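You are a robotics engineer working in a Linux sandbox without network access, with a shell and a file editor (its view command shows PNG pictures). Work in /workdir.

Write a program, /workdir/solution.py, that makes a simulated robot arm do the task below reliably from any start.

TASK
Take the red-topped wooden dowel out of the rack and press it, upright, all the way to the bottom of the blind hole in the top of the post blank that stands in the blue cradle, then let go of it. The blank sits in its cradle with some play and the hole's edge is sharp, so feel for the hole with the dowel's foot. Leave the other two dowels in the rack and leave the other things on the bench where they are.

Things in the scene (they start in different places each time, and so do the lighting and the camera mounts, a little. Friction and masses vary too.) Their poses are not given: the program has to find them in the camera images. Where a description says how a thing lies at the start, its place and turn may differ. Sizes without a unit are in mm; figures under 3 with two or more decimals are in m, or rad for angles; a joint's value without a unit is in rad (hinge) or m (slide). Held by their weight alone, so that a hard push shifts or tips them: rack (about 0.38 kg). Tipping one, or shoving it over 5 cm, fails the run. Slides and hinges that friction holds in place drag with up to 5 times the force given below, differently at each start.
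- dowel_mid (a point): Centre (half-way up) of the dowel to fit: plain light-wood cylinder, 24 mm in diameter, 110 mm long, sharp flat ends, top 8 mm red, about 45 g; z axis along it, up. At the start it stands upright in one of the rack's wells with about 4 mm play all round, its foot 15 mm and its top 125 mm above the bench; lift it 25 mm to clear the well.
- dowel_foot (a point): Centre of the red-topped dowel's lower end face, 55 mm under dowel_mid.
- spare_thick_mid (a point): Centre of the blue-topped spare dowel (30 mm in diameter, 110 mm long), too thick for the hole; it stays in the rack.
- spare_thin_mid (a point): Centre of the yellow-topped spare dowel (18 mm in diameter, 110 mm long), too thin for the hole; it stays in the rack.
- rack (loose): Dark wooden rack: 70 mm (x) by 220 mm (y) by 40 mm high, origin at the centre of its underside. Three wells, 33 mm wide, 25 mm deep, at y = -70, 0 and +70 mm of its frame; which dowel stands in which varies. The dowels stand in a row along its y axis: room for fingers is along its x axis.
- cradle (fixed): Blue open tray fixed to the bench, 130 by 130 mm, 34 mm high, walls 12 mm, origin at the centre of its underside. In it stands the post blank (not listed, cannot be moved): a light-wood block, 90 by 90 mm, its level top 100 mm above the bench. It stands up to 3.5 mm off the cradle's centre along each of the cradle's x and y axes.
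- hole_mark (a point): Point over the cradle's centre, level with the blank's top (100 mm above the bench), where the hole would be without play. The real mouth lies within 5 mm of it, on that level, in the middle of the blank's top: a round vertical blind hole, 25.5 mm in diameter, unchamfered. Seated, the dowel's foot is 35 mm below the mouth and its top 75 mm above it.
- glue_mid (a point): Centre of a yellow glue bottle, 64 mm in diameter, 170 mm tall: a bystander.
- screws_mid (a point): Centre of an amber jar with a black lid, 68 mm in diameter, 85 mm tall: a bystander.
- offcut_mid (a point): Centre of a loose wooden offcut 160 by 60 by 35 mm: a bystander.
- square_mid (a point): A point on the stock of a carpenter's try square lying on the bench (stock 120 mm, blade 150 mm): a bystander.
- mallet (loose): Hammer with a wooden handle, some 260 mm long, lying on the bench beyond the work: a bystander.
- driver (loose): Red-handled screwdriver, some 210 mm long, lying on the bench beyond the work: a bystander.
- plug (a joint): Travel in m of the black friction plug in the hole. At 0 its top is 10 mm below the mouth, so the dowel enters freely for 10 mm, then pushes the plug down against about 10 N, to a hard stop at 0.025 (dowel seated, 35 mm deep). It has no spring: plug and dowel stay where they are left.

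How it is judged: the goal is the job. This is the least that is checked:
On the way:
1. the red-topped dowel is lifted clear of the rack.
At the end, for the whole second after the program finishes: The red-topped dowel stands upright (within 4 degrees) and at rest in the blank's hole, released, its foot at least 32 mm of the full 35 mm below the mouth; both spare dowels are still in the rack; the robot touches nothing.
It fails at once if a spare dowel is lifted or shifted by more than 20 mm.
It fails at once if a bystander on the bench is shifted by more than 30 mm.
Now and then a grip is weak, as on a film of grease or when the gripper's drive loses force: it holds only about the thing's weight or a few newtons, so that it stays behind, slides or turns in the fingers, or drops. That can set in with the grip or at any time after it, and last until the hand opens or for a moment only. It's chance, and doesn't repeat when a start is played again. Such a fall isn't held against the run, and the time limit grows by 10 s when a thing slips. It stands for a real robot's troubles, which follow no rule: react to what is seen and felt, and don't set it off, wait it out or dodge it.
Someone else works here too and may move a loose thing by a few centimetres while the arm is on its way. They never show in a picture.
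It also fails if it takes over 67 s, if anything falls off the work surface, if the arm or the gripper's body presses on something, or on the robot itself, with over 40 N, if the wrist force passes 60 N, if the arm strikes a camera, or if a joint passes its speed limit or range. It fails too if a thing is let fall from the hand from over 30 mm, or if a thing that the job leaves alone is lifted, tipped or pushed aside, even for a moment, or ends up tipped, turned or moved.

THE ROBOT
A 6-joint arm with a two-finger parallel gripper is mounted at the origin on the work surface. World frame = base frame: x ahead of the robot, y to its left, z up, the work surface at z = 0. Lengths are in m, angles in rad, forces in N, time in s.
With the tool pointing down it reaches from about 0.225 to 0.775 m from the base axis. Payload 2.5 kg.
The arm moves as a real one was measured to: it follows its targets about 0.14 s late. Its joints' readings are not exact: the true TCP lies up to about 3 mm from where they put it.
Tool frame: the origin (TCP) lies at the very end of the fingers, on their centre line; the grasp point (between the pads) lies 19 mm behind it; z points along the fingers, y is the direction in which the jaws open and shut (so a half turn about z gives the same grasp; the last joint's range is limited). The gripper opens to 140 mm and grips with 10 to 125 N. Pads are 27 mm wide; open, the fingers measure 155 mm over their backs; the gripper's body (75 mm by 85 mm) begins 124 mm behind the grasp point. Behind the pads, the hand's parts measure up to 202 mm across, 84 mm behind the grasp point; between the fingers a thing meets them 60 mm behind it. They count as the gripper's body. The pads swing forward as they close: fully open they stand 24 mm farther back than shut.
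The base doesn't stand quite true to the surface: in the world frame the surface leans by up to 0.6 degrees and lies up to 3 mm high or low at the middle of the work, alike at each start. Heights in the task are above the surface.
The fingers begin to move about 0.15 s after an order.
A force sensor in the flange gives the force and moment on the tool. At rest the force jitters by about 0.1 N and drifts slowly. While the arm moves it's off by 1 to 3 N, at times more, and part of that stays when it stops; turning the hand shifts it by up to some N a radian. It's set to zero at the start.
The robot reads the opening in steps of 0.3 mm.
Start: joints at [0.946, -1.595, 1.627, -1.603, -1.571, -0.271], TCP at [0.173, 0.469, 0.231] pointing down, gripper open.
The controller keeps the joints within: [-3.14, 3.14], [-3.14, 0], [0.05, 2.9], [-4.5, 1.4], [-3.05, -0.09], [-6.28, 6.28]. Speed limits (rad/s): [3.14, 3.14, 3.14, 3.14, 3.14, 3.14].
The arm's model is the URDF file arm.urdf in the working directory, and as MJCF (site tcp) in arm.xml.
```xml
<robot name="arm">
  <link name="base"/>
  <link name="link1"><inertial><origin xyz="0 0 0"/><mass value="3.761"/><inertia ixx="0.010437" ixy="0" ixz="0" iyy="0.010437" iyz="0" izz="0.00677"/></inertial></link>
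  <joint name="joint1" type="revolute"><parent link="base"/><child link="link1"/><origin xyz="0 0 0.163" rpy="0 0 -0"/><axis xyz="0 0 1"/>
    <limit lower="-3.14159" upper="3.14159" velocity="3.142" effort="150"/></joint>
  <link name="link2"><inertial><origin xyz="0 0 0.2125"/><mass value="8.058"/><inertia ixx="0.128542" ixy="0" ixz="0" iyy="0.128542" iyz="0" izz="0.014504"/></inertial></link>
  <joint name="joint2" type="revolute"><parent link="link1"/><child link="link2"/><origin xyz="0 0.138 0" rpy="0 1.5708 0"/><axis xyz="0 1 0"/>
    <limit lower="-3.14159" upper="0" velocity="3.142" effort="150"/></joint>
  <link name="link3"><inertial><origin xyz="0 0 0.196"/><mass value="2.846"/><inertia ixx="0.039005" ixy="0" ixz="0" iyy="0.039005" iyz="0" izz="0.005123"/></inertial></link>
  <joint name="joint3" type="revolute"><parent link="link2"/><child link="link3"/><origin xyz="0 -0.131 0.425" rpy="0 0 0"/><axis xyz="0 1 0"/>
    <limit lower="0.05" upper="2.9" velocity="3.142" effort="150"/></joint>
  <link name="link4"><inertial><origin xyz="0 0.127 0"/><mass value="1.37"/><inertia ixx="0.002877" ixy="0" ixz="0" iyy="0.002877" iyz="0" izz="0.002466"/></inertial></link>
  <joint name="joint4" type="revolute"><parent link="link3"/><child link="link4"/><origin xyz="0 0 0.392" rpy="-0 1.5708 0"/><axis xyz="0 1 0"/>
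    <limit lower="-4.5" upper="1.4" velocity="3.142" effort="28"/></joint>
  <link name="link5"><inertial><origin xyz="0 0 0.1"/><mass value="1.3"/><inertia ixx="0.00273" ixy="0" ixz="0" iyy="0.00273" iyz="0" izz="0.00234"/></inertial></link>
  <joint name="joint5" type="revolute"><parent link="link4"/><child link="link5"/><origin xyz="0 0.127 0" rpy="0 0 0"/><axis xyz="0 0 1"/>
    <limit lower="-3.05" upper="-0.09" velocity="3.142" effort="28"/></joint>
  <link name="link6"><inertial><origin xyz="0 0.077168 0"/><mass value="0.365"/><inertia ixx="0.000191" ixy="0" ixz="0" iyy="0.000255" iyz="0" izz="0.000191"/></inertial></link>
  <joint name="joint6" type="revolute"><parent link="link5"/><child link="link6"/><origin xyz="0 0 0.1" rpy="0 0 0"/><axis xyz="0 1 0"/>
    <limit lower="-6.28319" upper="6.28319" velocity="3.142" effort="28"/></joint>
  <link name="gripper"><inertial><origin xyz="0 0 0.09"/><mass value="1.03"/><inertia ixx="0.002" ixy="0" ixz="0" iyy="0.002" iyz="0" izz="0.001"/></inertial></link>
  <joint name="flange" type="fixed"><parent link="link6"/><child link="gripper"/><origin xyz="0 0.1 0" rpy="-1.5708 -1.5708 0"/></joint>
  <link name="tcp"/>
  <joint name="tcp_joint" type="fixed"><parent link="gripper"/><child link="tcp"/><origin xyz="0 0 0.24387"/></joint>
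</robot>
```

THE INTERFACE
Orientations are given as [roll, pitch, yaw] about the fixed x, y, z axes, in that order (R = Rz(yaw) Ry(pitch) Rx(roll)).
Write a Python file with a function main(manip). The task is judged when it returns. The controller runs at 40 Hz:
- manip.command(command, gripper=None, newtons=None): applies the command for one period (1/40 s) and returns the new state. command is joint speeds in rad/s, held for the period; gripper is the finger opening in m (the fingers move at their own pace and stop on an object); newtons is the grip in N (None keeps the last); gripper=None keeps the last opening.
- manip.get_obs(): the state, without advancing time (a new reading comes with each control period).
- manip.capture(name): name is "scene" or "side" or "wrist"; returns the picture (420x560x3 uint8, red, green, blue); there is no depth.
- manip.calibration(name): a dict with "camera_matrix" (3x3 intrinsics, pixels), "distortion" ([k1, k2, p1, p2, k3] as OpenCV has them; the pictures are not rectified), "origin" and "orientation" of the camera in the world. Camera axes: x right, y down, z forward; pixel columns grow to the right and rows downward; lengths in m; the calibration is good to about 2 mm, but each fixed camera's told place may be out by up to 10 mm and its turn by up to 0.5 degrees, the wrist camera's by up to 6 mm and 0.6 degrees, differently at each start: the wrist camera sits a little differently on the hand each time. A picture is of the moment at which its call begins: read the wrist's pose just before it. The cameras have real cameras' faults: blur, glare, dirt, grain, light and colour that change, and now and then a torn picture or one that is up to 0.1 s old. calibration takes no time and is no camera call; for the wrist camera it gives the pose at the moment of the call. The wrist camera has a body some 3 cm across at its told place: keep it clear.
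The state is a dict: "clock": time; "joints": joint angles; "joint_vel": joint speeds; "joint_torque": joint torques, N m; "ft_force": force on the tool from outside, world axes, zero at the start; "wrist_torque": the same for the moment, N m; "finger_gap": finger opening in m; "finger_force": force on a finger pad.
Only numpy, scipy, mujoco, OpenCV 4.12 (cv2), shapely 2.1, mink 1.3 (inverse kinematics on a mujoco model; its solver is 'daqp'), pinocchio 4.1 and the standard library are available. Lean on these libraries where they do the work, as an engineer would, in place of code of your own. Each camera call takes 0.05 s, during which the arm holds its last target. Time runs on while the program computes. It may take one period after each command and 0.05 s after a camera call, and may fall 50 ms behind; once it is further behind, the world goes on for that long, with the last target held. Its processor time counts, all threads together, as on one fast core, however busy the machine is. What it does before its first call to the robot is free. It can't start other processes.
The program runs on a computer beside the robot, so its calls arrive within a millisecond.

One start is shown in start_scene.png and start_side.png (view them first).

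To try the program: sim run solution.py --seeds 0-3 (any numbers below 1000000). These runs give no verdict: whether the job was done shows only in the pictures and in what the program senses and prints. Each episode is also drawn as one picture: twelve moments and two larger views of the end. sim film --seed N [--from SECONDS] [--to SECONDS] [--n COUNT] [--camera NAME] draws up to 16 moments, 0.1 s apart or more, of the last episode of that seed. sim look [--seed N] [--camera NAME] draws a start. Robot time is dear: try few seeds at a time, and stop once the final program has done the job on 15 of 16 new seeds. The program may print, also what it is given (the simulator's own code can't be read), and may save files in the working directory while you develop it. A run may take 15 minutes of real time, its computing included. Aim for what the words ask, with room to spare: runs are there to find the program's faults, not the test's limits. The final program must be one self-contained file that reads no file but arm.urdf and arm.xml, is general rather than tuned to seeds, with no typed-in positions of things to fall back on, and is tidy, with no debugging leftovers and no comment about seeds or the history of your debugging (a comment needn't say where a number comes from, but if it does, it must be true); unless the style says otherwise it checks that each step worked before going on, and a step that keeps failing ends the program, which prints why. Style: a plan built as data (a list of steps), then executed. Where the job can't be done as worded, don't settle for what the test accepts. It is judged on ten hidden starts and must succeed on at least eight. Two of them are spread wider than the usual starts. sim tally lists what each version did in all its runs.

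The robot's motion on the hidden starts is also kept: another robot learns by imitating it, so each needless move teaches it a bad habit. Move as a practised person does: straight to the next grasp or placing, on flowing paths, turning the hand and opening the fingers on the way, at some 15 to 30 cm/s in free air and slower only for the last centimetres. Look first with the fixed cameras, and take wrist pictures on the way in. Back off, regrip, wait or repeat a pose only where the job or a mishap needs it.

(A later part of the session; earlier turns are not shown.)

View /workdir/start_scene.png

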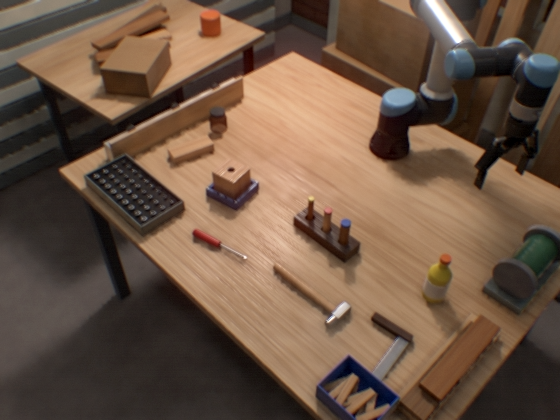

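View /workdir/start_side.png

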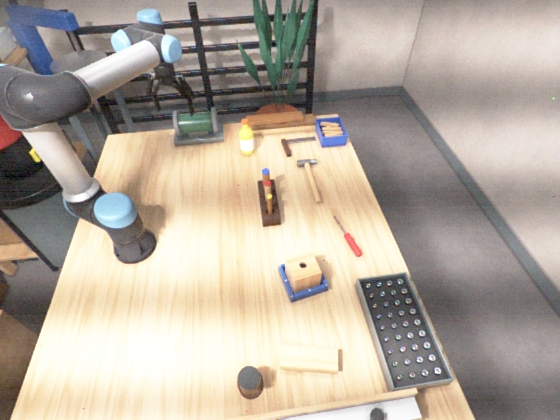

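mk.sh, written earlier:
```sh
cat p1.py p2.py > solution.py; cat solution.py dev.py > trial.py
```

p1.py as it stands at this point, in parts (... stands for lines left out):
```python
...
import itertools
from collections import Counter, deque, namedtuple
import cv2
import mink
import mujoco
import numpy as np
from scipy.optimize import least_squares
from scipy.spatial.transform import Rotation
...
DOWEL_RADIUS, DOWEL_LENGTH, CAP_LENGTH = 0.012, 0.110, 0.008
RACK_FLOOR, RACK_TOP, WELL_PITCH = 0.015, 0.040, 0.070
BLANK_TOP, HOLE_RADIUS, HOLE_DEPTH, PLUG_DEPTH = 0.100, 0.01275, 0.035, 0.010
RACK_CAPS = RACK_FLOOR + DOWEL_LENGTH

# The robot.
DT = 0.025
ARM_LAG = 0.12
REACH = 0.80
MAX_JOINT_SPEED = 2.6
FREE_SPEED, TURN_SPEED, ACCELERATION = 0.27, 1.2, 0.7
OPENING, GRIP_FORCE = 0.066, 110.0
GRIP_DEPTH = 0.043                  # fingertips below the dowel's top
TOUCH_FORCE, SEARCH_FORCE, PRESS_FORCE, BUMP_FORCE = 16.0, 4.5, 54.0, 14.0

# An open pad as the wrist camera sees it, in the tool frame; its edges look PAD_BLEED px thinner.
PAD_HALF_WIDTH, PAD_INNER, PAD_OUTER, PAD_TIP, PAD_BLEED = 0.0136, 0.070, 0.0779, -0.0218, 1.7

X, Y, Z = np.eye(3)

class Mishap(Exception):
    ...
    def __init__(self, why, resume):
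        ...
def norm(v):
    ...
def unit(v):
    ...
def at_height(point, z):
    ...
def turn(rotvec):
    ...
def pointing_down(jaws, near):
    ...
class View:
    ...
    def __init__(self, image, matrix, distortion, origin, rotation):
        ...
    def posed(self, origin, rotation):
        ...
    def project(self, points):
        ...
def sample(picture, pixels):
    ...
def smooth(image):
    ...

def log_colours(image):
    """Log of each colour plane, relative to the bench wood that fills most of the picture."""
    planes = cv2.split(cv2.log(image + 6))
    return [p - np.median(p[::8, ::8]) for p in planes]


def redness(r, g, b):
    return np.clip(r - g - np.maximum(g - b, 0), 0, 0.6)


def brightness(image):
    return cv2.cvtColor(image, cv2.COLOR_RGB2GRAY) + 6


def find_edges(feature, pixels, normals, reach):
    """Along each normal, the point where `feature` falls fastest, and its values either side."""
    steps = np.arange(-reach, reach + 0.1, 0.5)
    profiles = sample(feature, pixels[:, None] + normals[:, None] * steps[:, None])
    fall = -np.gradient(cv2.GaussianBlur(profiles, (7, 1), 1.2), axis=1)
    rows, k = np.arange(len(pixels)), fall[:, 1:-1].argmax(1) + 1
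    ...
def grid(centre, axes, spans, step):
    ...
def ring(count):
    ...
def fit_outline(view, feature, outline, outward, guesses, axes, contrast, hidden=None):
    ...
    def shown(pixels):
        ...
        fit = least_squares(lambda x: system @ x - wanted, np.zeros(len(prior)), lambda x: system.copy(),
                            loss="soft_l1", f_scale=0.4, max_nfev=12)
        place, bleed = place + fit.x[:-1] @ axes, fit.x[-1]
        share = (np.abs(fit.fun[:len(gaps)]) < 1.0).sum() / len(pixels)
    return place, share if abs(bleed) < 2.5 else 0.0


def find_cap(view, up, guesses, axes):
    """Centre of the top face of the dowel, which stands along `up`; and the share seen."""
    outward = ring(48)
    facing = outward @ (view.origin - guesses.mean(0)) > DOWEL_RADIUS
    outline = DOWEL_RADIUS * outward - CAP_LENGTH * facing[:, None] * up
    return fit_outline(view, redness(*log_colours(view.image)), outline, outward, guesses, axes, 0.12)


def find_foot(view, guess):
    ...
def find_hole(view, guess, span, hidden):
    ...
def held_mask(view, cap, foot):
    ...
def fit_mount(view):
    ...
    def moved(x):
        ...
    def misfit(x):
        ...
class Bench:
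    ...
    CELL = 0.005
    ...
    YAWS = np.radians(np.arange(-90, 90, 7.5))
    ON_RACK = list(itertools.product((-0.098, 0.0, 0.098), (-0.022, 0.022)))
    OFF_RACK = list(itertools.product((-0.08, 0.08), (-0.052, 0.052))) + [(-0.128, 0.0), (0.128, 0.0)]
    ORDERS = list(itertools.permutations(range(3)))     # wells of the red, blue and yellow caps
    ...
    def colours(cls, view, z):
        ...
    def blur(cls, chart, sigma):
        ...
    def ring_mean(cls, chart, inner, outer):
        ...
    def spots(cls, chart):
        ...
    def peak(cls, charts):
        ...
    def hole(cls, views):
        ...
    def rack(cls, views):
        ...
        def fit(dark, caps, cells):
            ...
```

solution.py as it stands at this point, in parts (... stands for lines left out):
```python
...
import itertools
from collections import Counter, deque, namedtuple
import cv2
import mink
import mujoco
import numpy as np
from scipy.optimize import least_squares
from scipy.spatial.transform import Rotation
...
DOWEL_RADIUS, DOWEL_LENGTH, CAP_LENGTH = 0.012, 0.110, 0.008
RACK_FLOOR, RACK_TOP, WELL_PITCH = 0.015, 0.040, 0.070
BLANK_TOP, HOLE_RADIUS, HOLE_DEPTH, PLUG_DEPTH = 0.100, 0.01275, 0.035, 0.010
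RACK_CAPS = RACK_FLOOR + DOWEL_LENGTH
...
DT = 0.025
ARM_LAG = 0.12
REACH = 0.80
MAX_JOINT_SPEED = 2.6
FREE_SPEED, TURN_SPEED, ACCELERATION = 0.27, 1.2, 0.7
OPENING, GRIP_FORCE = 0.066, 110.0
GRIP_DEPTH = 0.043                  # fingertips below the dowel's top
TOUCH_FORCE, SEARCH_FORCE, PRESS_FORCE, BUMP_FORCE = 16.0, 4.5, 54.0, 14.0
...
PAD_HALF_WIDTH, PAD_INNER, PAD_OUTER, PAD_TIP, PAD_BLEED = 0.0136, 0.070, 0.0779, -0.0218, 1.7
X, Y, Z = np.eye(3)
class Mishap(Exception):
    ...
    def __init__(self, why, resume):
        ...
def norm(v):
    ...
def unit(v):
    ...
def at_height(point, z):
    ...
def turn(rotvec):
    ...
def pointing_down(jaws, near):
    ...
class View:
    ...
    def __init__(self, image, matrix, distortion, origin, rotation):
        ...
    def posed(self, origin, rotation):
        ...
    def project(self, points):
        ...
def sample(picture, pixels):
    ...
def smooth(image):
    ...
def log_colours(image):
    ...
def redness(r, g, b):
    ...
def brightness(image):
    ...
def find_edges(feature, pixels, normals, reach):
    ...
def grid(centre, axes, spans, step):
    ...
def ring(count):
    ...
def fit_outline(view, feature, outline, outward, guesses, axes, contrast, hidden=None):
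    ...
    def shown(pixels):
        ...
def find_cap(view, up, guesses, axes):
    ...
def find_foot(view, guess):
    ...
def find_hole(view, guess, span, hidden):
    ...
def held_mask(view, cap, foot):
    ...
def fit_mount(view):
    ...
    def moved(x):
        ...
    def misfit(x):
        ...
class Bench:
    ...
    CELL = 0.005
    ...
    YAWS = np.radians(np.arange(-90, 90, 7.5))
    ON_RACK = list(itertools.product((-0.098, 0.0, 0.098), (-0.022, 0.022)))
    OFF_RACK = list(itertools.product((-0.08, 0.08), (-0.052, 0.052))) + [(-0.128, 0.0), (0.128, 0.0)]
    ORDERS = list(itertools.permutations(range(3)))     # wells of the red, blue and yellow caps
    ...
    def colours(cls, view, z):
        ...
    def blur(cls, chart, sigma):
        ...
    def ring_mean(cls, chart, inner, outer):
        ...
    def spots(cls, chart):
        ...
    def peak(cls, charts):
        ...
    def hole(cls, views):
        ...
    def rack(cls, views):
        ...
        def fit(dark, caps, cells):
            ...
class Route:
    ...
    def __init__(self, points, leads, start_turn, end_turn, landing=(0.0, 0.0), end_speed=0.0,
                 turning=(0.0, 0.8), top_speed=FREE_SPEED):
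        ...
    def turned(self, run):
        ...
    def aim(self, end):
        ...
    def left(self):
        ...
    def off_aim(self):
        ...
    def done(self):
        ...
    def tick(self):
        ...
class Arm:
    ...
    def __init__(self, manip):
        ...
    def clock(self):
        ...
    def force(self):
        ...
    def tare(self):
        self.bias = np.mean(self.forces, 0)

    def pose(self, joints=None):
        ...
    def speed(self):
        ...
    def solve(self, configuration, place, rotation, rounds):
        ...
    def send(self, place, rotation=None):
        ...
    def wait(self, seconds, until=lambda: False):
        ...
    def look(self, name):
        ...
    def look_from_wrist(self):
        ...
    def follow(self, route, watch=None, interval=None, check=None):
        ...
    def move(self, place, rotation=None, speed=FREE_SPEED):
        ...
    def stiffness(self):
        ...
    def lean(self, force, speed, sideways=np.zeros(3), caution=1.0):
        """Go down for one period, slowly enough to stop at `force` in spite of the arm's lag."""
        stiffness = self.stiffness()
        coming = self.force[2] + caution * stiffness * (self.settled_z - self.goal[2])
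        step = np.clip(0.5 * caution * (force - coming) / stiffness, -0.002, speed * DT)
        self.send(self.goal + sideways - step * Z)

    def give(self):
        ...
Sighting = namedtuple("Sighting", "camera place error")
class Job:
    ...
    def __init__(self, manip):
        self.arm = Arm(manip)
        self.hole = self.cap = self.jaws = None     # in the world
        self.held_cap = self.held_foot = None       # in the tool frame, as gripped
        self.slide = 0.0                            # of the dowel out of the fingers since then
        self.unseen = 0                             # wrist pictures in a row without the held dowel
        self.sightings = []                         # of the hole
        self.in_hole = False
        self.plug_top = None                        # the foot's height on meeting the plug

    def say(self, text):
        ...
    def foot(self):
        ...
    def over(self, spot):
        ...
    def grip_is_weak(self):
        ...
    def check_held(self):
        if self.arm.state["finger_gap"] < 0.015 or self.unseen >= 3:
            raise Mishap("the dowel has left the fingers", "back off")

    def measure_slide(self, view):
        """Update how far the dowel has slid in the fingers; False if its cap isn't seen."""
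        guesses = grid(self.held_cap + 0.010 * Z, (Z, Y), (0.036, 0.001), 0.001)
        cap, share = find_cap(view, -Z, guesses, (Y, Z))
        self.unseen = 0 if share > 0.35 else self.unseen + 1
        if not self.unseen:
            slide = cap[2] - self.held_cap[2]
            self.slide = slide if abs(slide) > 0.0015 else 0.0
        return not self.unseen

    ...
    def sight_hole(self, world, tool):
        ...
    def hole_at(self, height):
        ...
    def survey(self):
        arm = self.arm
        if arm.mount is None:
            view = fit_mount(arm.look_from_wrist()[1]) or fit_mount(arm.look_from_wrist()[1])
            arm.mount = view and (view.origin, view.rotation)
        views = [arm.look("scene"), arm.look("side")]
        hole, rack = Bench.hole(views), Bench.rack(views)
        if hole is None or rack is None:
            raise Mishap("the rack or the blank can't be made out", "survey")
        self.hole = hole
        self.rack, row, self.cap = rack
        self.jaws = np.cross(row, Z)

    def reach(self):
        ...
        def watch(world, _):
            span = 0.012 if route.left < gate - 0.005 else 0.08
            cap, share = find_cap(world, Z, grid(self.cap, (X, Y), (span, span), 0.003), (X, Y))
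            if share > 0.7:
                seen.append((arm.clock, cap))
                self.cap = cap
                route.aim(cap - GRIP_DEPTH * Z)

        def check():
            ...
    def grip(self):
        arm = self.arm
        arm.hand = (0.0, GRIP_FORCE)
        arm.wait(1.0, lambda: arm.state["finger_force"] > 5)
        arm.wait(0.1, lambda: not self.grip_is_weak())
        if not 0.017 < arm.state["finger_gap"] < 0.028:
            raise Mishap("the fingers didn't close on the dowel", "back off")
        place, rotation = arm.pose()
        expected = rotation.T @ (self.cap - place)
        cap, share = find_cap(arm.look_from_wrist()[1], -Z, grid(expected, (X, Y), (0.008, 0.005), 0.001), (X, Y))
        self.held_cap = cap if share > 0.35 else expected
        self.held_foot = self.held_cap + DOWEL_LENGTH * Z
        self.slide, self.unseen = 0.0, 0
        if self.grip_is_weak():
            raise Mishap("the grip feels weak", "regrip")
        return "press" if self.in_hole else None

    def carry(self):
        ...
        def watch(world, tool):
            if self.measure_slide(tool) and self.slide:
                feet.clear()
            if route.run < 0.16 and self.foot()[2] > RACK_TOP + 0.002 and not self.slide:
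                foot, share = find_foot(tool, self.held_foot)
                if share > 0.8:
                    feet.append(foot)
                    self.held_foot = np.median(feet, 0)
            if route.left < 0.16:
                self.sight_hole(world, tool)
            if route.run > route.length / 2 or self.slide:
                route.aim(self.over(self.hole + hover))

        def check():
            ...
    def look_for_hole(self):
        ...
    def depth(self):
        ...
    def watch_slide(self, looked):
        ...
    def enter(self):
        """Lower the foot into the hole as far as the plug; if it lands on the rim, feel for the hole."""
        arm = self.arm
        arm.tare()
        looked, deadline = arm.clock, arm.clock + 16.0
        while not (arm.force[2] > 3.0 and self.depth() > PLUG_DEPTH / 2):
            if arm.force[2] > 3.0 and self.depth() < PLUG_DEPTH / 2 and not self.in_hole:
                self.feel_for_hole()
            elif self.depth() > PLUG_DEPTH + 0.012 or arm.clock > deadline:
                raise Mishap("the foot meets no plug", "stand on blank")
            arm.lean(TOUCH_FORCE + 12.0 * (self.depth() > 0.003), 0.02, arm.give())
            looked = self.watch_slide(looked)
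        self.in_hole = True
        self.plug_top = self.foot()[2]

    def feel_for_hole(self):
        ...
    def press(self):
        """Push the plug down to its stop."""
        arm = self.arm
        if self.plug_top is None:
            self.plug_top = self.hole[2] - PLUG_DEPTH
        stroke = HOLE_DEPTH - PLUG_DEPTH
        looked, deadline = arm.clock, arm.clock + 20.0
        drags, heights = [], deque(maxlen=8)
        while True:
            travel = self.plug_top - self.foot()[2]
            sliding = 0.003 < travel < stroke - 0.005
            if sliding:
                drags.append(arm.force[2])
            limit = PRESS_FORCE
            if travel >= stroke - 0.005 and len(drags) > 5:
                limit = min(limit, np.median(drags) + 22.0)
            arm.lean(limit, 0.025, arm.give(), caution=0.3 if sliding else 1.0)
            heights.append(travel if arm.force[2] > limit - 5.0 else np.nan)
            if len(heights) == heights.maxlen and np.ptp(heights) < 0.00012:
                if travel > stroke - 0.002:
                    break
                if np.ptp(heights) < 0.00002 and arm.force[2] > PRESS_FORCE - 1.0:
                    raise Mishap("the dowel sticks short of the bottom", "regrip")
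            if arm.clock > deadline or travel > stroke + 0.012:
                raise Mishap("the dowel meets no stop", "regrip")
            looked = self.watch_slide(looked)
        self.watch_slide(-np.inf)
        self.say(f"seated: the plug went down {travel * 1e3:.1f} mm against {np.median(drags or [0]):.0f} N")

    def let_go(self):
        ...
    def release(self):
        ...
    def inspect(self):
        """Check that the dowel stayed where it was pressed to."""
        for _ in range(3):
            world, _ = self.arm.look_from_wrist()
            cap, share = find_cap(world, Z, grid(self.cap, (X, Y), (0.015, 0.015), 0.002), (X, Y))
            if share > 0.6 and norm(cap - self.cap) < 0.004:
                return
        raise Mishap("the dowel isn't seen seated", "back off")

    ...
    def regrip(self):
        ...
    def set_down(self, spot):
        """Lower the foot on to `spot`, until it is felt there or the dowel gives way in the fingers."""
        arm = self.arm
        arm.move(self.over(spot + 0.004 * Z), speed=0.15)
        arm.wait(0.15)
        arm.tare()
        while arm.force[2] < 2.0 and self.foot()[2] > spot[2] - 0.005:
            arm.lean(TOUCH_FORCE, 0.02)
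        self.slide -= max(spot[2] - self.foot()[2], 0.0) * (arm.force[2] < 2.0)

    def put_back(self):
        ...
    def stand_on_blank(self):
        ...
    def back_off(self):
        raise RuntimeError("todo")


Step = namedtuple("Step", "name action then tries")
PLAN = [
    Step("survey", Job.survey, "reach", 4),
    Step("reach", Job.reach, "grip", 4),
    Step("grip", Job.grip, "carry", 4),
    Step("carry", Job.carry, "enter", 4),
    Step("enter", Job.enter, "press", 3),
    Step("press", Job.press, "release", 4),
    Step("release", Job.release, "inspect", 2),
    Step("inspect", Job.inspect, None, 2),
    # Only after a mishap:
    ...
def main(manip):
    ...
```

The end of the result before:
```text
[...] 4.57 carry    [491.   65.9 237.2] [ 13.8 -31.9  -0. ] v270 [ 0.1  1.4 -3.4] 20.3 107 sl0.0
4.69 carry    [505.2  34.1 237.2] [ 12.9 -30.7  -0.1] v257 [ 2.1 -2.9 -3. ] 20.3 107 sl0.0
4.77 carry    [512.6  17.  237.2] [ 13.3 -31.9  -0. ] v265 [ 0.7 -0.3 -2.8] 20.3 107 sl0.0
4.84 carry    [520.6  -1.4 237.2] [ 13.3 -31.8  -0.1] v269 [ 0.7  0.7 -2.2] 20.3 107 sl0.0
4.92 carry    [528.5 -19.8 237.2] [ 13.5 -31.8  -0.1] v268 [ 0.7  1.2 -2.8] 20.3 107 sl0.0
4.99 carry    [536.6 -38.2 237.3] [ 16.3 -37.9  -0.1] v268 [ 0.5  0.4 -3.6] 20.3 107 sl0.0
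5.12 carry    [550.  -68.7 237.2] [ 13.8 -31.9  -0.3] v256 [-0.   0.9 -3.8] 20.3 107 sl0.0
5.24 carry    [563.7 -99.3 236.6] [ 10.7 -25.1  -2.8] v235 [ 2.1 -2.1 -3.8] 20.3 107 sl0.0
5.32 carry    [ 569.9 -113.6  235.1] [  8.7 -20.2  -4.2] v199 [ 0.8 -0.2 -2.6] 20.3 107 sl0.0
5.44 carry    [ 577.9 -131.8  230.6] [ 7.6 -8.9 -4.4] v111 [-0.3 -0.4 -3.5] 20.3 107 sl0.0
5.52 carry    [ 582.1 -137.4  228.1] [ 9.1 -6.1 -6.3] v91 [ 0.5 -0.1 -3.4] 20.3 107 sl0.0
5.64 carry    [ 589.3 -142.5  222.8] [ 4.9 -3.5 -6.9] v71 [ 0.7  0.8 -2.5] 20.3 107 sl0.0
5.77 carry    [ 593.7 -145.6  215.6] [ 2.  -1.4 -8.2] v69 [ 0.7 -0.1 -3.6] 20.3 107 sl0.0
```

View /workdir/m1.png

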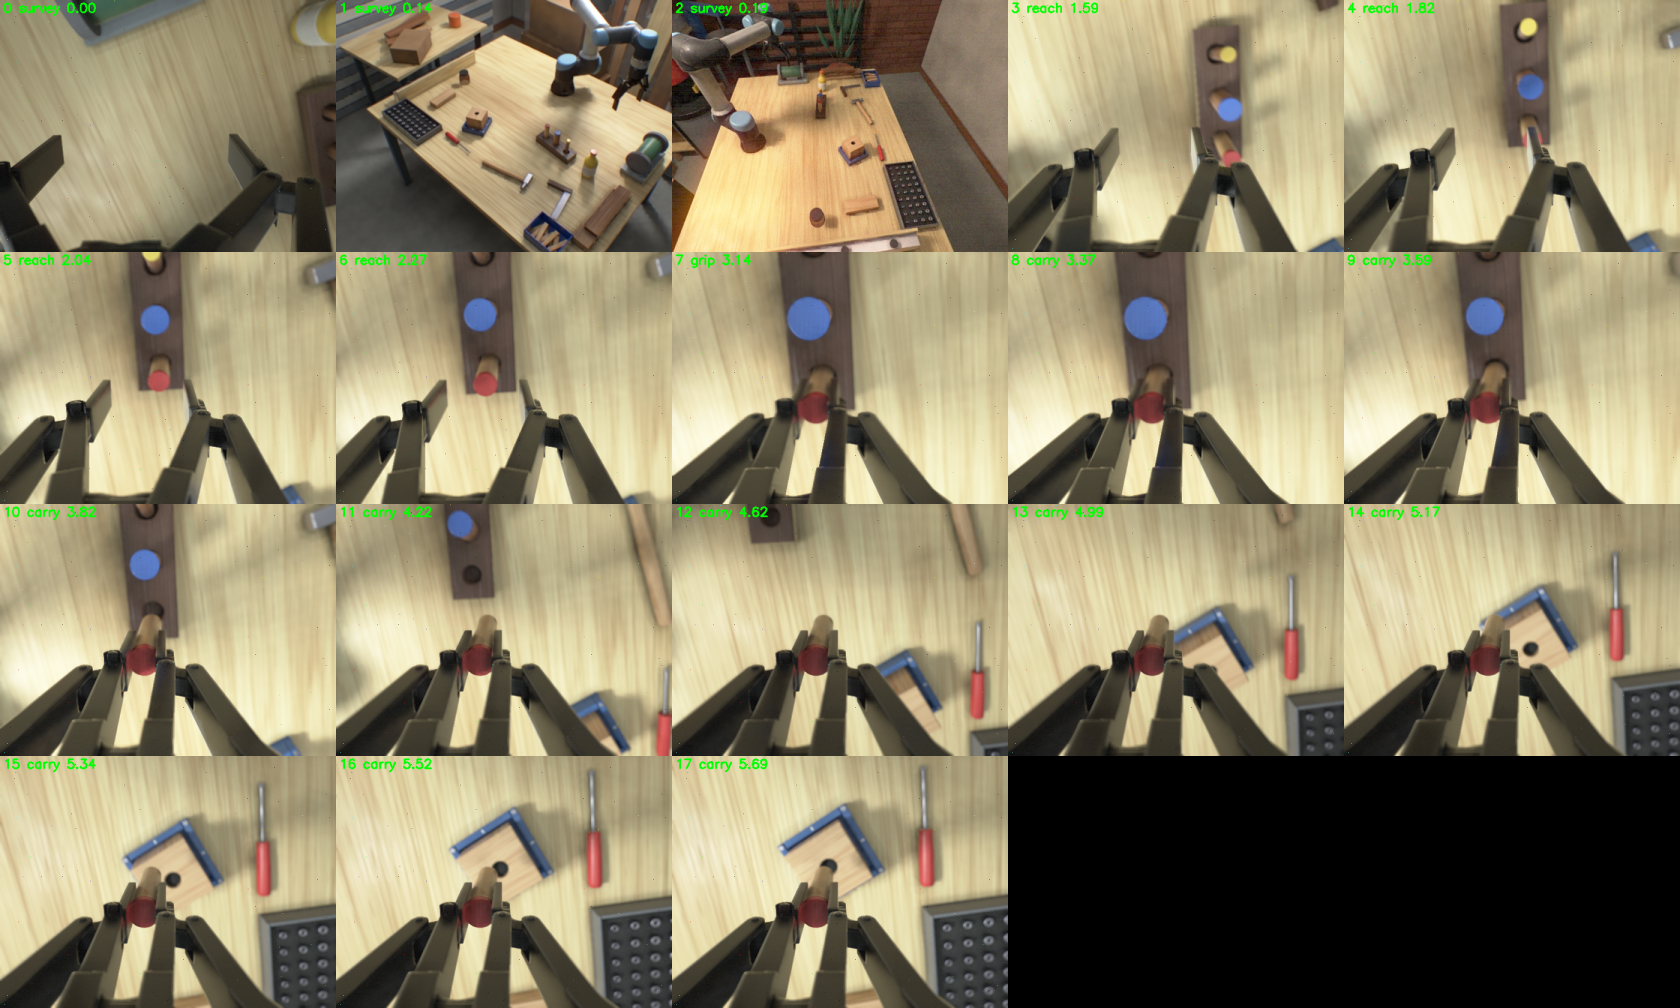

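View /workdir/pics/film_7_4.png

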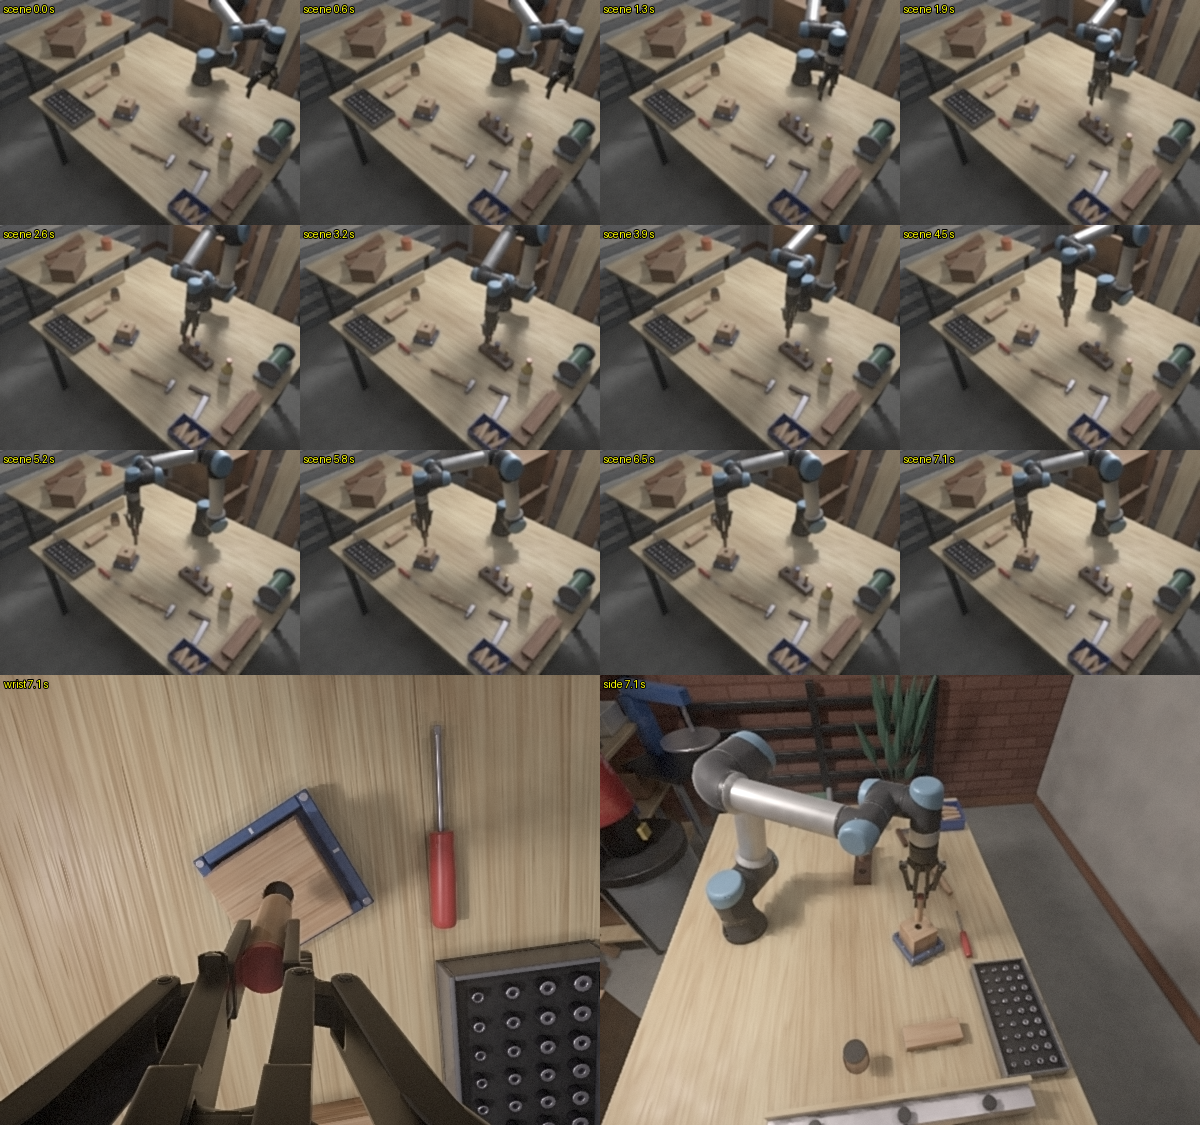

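```bash
cd /workdir; python - <<'E'
s=open('p1.py').read()
s=s.replace('''def redness(r, g, b):
    return np.clip(r - g - np.maximum(g - b, 0), 0, 0.6)
''','''def redness(r, g, b):
    return np.clip(r - g - np.maximum(g - b, 0), 0, 0.6)


def red_paint(image):
    """Redness on a linear scale, so that a shaded cap's edge lies where a lit one's does."""
    wood = np.median(image[::8, ::8].reshape(-1, 3), 0)
    return redness(*(plane / level for plane, level in zip(cv2.split(image), wood + 1)))
''')
s=s.replace("redness(*log_colours(view.image)), outline, outward, guesses, axes, 0.12)","red_paint(view.image), outline, outward, guesses, axes, 0.05)")
open('p1.py','w').write(s)
E
sh mk.sh; cat > t7.py <<'E'
from solution import *
import pickle,glob,time,sys
np.set_printoptions(precision=1,suppress=True,linewidth=200)
m=mujoco.MjModel.from_xml_path('arm.xml');d=mujoco.MjData(m)
def fk(q):
    d.qpos[:]=q;mujoco.mj_kinematics(m,d);return d.site_xpos[0].copy(),d.site_xmat[0].reshape(3,3).copy()
def V(c,im): return View(smooth(im),c['camera_matrix'],c['distortion'],c['origin'],Rotation.from_euler('xyz',c['orientation']).as_matrix())
T=[]
for f in sorted(glob.glob('d/[er]*.pkl')):
    log,pics=pickle.load(open(f,'rb'))
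    p,R=fk(pics[0][2]['joints']); v=V(*pics[0][3:]); mt=fit_mount(v.posed(R.T@(v.origin-p),R.T@v.rotation)); cap=None; out=[]
    for i,(tag,n,o,c,im) in enumerate(pics):
        if n!='wrist' or o['finger_gap']>.03: continue
        h=V(c,im).posed(mt.origin,mt.rotation)
        if cap is None: cap,s=find_cap(h,-Z,grid(-.043*Z,(X,Y),(.008,.005),.001),(X,Y)); print(f,cap*1e3,s)
        q,s=find_cap(h,-Z,grid(cap+.01*Z,(Z,Y),(.036,.001),.001),(Y,Z)); out.append('%.1f(%.1f)'%((q-cap)[2]*1e3,s))
        if len(out)==10: T.append(np.vstack([im[170:340,170:310,::-1],cv2.cvtColor((red_paint(h.image)*420).astype('u1')[170:340,170:310],cv2.COLOR_GRAY2BGR)]))
    print(*out)
cv2.imwrite('m1.png',cv2.resize(np.hstack(T),None,fx=2,fy=2))
E
python t7.py
```

View /workdir/m1.png

```text
d/e2177228.pkl [  1.6  -0.6 -43. ] 0.6875
-0.0(0.7) -0.1(0.6) 0.1(0.7) 0.2(0.7) 0.2(0.7) 0.1(0.7) 0.1(0.7) 0.2(0.7) -0.0(0.6) 0.1(0.7) 0.0(0.7) 0.3(0.6) 0.3(0.7) 0.3(0.6) 0.4(0.7) 0.4(0.7) 0.4(0.7) 0.3(0.7)
d/e2177337.pkl [  3.4  -0.3 -43. ] 0.7708333333333334
-0.0(0.8) -0.0(0.7) 0.0(0.8) -0.0(0.8) -0.1(0.7) -0.2(0.7) -0.2(0.7) -0.2(0.7) -0.2(0.7) -0.1(0.7) -0.0(0.7) -0.0(0.7) -0.1(0.6) -0.1(0.6) -0.1(0.7) -0.0(0.7) 0.1(0.7) -7.3(0.8)
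d/r21858466.pkl [  0.6  -0.9 -43. ] 0.6458333333333334
-0.2(0.3) -0.3(0.3) -0.2(0.4) 0.1(0.4) 0.0(0.4) 0.3(0.3) 0.2(0.3) 0.2(0.3) 0.3(0.3) 0.1(0.3) 0.2(0.4)
d/r21861625.pkl [ -0.2  -0.4 -43. ] 0.75
-0.0(0.8) 0.0(0.7) 0.2(0.7) 0.3(0.7) 0.2(0.7) 0.1(0.7) 0.1(0.7) 0.1(0.6) 0.0(0.7) 0.1(0.7) 0.1(0.7) 0.1(0.6) 0.1(0.7) 0.1(0.6) 0.1(0.7) 0.1(0.7) 0.0(0.7) 0.1(0.7) 0.0(0.7) 0.0(0.7) 0.0(0.7) 0.0(0.7) 0.0(0.7) -0.1(0.7) -0.1(0.7) -0.0(0.7) -0.0(0.7) -0.1(0.7) -0.1(0.7) -0.1(0.7)
d/r21862504.pkl [  1.   -0.2 -43. ] 0.8125
0.0(0.9) 0.2(0.9) -2.2(0.8) -2.0(0.8) -2.0(0.8) -2.0(0.7) -2.2(0.7) -2.2(0.7) -2.1(0.6) -2.3(0.6) -2.3(0.6) -2.3(0.6) -2.3(0.6) -2.2(0.7) -2.2(0.6) -2.2(0.6) -2.2(0.6) -2.2(0.6) -2.2(0.6) -2.2(0.7) -2.2(0.7) -2.2(0.6) -2.2(0.6) -2.2(0.6) -2.2(0.7) -2.3(0.6) -2.2(0.7) -2.2(0.7) -2.3(0.6) -2.3(0.7) -2.3(0.7)
```

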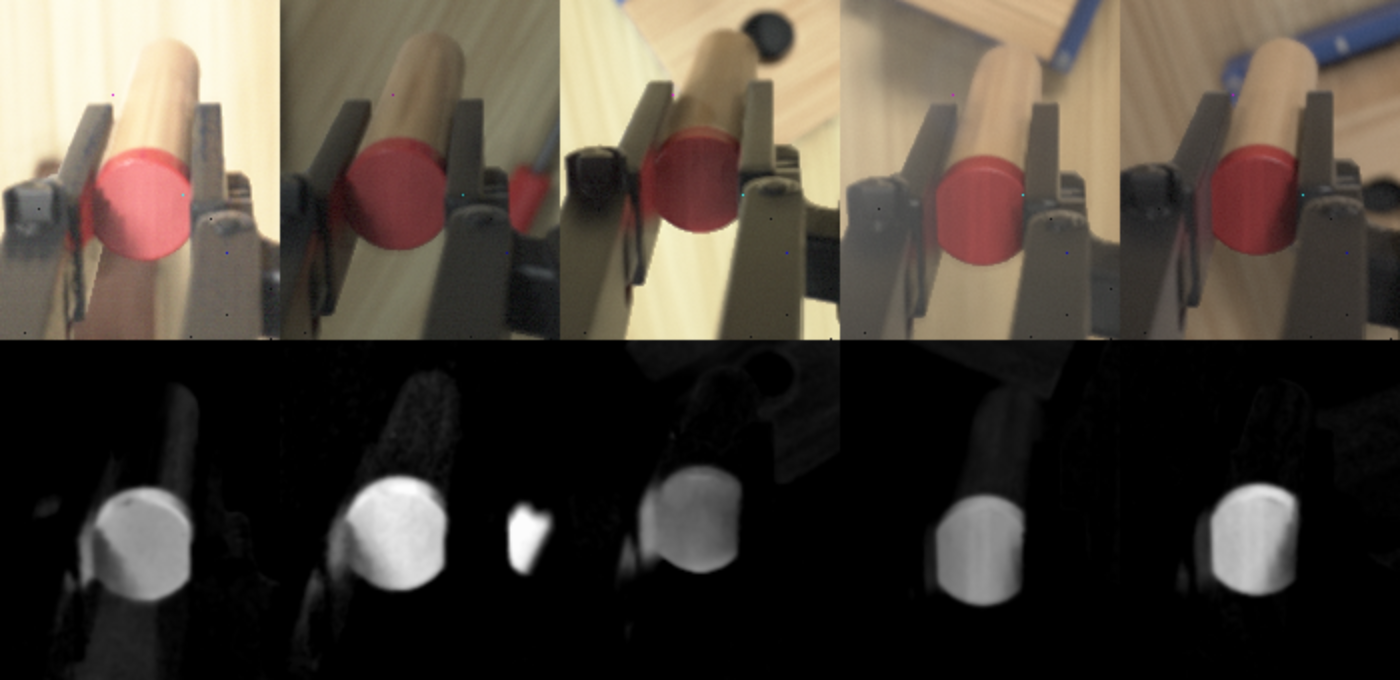

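```bash
cd /workdir; cat > ed.py <<'E'
def sub(f,*pairs):
    s=open(f).read()
    for a,b in zip(pairs[::2],pairs[1::2]):
        assert s.count(a)==1,(s.count(a),a)
        s=s.replace(a,b)
    open(f,'w').write(s)
E
python - <<'E'
from ed import sub
sub('p1.py','OPENING, GRIP_FORCE = 0.066, 110.0','OPENING, GRIP_FORCE, FIRM_GRIP = 0.066, 60.0, 120.0',
'16.0, 4.5, 54.0, 14.0','36.0, 4.5, 55.0, 14.0',
'''def find_cap(view, up, guesses, axes):
    """Centre of the top face of the dowel, which stands along `up`; and the share seen."""
    outward = ring(48)
''','''def find_cap(view, guesses, axes, held=False):
    """Centre of the upright dowel's top face, and the share of its outline seen.

    A held dowel is looked for in the tool frame, by the arcs that the pads leave free.
    """
    outward, up = ring(48), Z
    if held:
        outward, up = outward[abs(outward[:, 1]) < 0.75], -Z
''')
sub('p2.py','find_cap(view, -Z, guesses, (Y, Z))','find_cap(view, guesses, (Y, Z), held=True)',
'find_cap(world, Z, grid(self.cap, (X, Y), (span','find_cap(world, grid(self.cap, (X, Y), (span',
'find_cap(world, Z, grid(self.cap, (X, Y), (0.015','find_cap(world, grid(self.cap, (X, Y), (0.015',
'''        cap, share = find_cap(arm.look_from_wrist()[1], -Z, grid(expected, (X, Y), (0.008, 0.005), 0.001), (X, Y))
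''','''        guesses = grid(expected, (X, Y), (0.008, 0.005), 0.001)
        cap, share = find_cap(arm.look_from_wrist()[1], guesses, (X, Y), held=True)
''','cap if share > 0.35 else','cap if share > 0.55 else',
'''        self.unseen = 0 if share > 0.35 else self.unseen + 1
        if not self.unseen:
''','''        if share > 0.55:
''','''        return not self.unseen
''','',"in the fingers; False if its cap isn't seen.","in the fingers.",
''' or self.unseen >= 3:''',':','''        self.unseen = 0                             # wrist pictures in a row without the held dowel
''','','self.slide, self.unseen = 0.0, 0','self.slide = 0.0',
'''            if self.measure_slide(tool) and self.slide:
                feet.clear()
''','''            self.measure_slide(tool)
''',
'self.bias = np.mean(self.forces, 0)','self.bias = np.median(self.forces, 0)',
'0.5 * caution * (force','0.5 * (force',
'arm.lean(TOUCH_FORCE + 12.0 * (self.depth() > 0.003), 0.02, arm.give())','arm.lean(TOUCH_FORCE if self.depth() < 0.003 else PRESS_FORCE, 0.025, arm.give())',
'''            limit = PRESS_FORCE
            if travel >= stroke - 0.005 and len(drags) > 5:
                limit = min(limit, np.median(drags) + 22.0)
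            arm.lean(limit, 0.025, arm.give(), caution=0.3 if sliding else 1.0)
            heights.append(travel if arm.force[2] > limit - 5.0 else np.nan)
''','''            elif travel > stroke - 0.002 and drags and arm.force[2] > np.median(drags) + 10.0:
                break
            arm.lean(PRESS_FORCE, 0.03, arm.give(), caution=0.3 if sliding else 1.0)
            heights.append(travel if arm.force[2] > PRESS_FORCE - 3.0 else np.nan)
''','''        stroke = HOLE_DEPTH - PLUG_DEPTH
''','''        arm.hand = (0.0, FIRM_GRIP)
        stroke = HOLE_DEPTH - PLUG_DEPTH
''',
'''        self.watch_slide(-np.inf)
''','''        arm.send(arm.goal + (arm.settled_z - arm.goal[2]) * Z)
        self.watch_slide(-np.inf)
''',
'''        raise RuntimeError("todo")''','''        arm = self.arm
        arm.hand = (0.1, GRIP_FORCE)
        arm.move(at_height(arm.goal, 0.26))
        for _ in range(3):
            arm.wait(1.0)
            for n in ("scene", "side", "wrist"):
                arm.look(n)
        raise RuntimeError("todo")''')
E
sh mk.sh; sim run trial.py --seeds 4-11 2>&1 | grep -v drawn
```

```text
seed 4: ran (11.26 s, 0.21 s of it while the program computed)
  peaks (forces smoothed over 0.04 s; joint_speed as a share of its limit): {'wrist_N': 30.48, 'joint_speed': 0.27}
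  printed:
      0.0 s  survey
      0.0 s  reach
        [427.33 194.23 125.  ] [ 587.41 -152.59  100.  ] [  83.04   17.37 -228.05]
      2.8 s  grip
        [428.98 203.74 125.  ]
      3.2 s  carry
      6.4 s  enter
       aim foot [ 0.15  0.33 67.18] cap [  0.58  -0.01 -42.82] hole [ 596.34 -146.74  100.  ] [((0.1, 0.1), 0.6), ((-0.1, 0.0), 0.5), ((0.0, 0.1), 0.4), ((-0.3, -0.6), 0.6), ((0.2, 0.1), 0.9)]
      7.5 s  press
       foot-aim (tool) [-0.03  0.07  8.34]
      8.7 s  seated: the plug went down 25.0 mm against 12 N
      8.7 s  release
       foot-aim (tool) [-0.23  0.46 33.43] [-6.55  2.08 31.46]
      9.9 s  inspect
      9.9 s  done
    d/r21880498.pkl
seed 5: ran (11.95 s, 0.15 s of it while the program computed)
  peaks (forces smoothed over 0.04 s; joint_speed as a share of its limit): {'wrist_N': 24.75, 'joint_speed': 0.22}
  printed:
      0.0 s  survey
      0.0 s  reach
        [566.14  97.39 125.  ] [ 540.   -169.12  100.  ] [  80.29   15.83 -225.84]
      3.4 s  grip
        [561.6  106.53 125.  ]
      3.7 s  carry
      6.5 s  enter
       aim foot [ 0.73 -0.21 67.2 ] cap [  0.54   0.44 -42.8 ] hole [ 539.38 -163.99  100.  ] [((-0.1, -0.1), 0.4), ((0.1, 0.3), 0.4), ((-0.0, -0.2), 0.6)]
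      7.2 s  landed on the rim, feeling for the hole
      8.2 s  press
       foot-aim (tool) [0.28 0.15 9.18]
      9.4 s  seated: the plug went down 24.9 mm against 13 N
      9.4 s  release
       foot-aim (tool) [ 0.15  0.29 34.14] [-4.88  2.2  26.69]
     10.6 s  inspect
     10.6 s  done
    d/r21881496.pkl
seed 6: ran (12.39 s, 0.32 s of it while the program computed)
  peaks (forces smoothed over 0.04 s; joint_speed as a share of its limit): {'wrist_N': 27.64, 'joint_speed': 0.29}
  printed:
      0.0 s  survey
      0.0 s  reach
        [516.54  57.18 125.  ] [ 489.79 -174.79  100.  ] [  86.83   17.69 -223.28]
      3.5 s  grip
        [504.44  56.67 125.  ]
      3.9 s  carry
      6.5 s  enter
       aim foot [-0.52  2.43 67.1 ] cap [ -0.52   2.43 -42.9 ] hole [ 482.95 -175.17  100.  ] [((0.7, -1.4), 1.0), ((0.0, 0.1), 0.5), ((-0.1, 0.0), 0.5)]
      7.3 s  landed on the rim, feeling for the hole
      8.5 s  press
       foot-aim (tool) [-0.1   0.62  9.25]
      9.9 s  seated: the plug went down 25.0 mm against 13 N
      9.9 s  release
       foot-aim (tool) [-0.64  1.02 34.36] [-5.29  2.21 29.35]
     11.0 s  inspect
     11.0 s  done
    d/r21881085.pkl
seed 7: ran (12.95 s, 0.42 s of it while the program computed)
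  peaks (forces smoothed over 0.04 s; joint_speed as a share of its limit): {'wrist_N': 24.66, 'joint_speed': 0.35}
  printed:
      0.0 s  survey
      0.0 s  reach
        [ 552.25 -228.25  125.  ] [656.73 150.   100.  ] [  84.86   19.46 -221.54]
      4.6 s  grip
        [ 562.25 -233.97  125.  ]
      5.0 s  carry
      8.2 s  enter
       aim foot [-0.37  0.67 67.2 ] cap [  0.03   0.31 -42.8 ] hole [664.83 144.29 100.  ] [((-0.9, 1.8), 2.2), ((-0.4, 1.4), 1.6), ((-0.2, 0.4), 1.0), ((0.0, 0.2), 0.5), ((0.1, 0.2), 0.4), ((-0.0, -0.3), 0.4), ((-0.1, -0.8), 0.7)]
      9.4 s  press
       foot-aim (tool) [-0.04  0.16 11.88]
     10.4 s  seated: the plug went down 24.4 mm against 11 N
     10.4 s  release
       foot-aim (tool) [-0.15  0.3  36.48] [-5.68 -0.54 27.64]
     11.6 s  inspect
     11.6 s  done
    d/r21881426.pkl
seed 8: ran (14.32 s)
  peaks (forces smoothed over 0.04 s; joint_speed as a share of its limit): {'wrist_N': 24.43, 'joint_speed': 0.28}
  printed:
      0.0 s  survey
      0.0 s  reach
        [ 629.44 -273.34  125.  ] [424.53 274.53 100.  ] [  86.01   19.67 -221.56]
      4.5 s  grip
        [ 616.47 -270.    125.  ]
      4.8 s  carry
      8.7 s  enter
       aim foot [ 0.91  0.27 67.19] cap [ -0.08   0.28 -42.81] hole [416.65 284.23 100.  ] [((-0.7, 0.6), 2.3), ((-0.9, 1.2), 1.8), ((-0.4, 0.3), 1.1), ((-0.0, 0.1), 0.5), ((0.1, 0.0), 0.4), ((0.1, -0.0), 0.4), ((-0.1, -0.5), 0.6)]
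     10.4 s  press
       foot-aim (tool) [-0.   -0.02 12.83]
     11.8 s  seated: the plug went down 25.1 mm against 10 N
     11.8 s  release
       foot-aim (tool) [ 0.18  0.25 37.97] [-5.22 -1.8  26.54]
     13.0 s  inspect
     13.0 s  done
    d/r21886684.pkl
seed 9: ran (12.07 s, 0.1 s of it while the program computed)
  peaks (forces smoothed over 0.04 s; joint_speed as a share of its limit): {'wrist_N': 25.97, 'joint_speed': 0.42}
  printed:
      0.0 s  survey
      0.0 s  reach
        [639.63 216.71 125.  ] [486.3  -76.85 100.  ] [  84.44   15.05 -221.83]
      3.3 s  grip
        [637.95 210.36 125.  ]
      3.6 s  carry
      6.6 s  enter
       aim foot [ 0.6   0.04 67.21] cap [ -0.45   0.17 -42.79] hole [485.03 -84.75 100.  ] [((0.3, -0.5), 1.4), ((-1.0, 0.8), 0.8), ((0.0, 0.2), 0.5), ((0.0, -0.1), 0.4), ((0.2, -0.4), 0.6)]
      8.2 s  press
       foot-aim (tool) [-0.36  0.07  9.57]
      9.6 s  seated: the plug went down 24.7 mm against 12 N
      9.6 s  release
       foot-aim (tool) [-0.64  0.07 34.36] [-4.07  0.66 27.39]
     10.7 s  inspect
     10.7 s  done
    d/r21886673.pkl
seed 10: ran (12.98 s, 0.33 s of it while the program computed)
  peaks (forces smoothed over 0.04 s; joint_speed as a share of its limit): {'wrist_N': 32.58, 'joint_speed': 0.4}
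  printed:
      0.0 s  survey
      0.0 s  reach
        [ 613.33 -144.45  125.  ] [581.78 231.61 100.  ] [  87.8    21.77 -225.96]
      4.4 s  grip
        [ 609.19 -158.63  125.  ]
      4.7 s  carry
      7.9 s  enter
       aim foot [ 0.95 -0.22 67.21] cap [ -0.36   0.22 -42.79] hole [576.01 217.16 100.  ] [((-0.8, 1.0), 2.1), ((-0.7, 0.8), 1.5), ((-0.4, 0.3), 0.9), ((-0.3, 0.3), 0.5), ((-0.0, 0.0), 0.4), ((0.2, -0.2), 0.4), ((0.6, -0.8), 0.6)]
      9.2 s  press
       foot-aim (tool) [ 0.    0.02 11.74]
     10.5 s  seated: the plug went down 25.2 mm against 12 N
     10.5 s  release
       foot-aim (tool) [-0.44  0.37 37.02] [-7.21 -1.82 33.19]
     11.6 s  inspect
     11.6 s  done
    d/r21887836.pkl
seed 11: ran (13.42 s, 0.19 s of it while the program computed)
  peaks (forces smoothed over 0.04 s; joint_speed as a share of its limit): {'wrist_N': 29.05, 'joint_speed': 0.26}
  printed:
      0.0 s  survey
      0.0 s  reach
        [ 462.68 -182.68  125.  ] [411.97  75.9  100.  ] [  89.23   15.64 -225.55]
      4.1 s  grip
        [ 455.74 -182.19  125.  ]
      4.4 s  carry
      7.1 s  enter
       aim foot [ 0.43  0.21 67.19] cap [  0.43   0.21 -42.81] hole [414.65  79.98 100.  ] [((-1.0, 1.1), 2.0), ((-1.9, 11.7), 1.5), ((-0.2, 0.6), 0.9), ((0.2, 0.1), 0.4), ((0.1, -0.1), 0.4), ((-0.3, -0.2), 0.4), ((-0.1, -0.0), 0.8)]
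      8.9 s  press
       foot-aim (tool) [0.11 0.09 6.66]
     10.9 s  seated: the plug went down 29.8 mm against 12 N
     10.9 s  release
       foot-aim (tool) [ 0.51  0.3  36.95] [-5.45  1.12 29.8 ]
     12.1 s  inspect
     12.1 s  done
    d/r21888810.pkl
8 run
```

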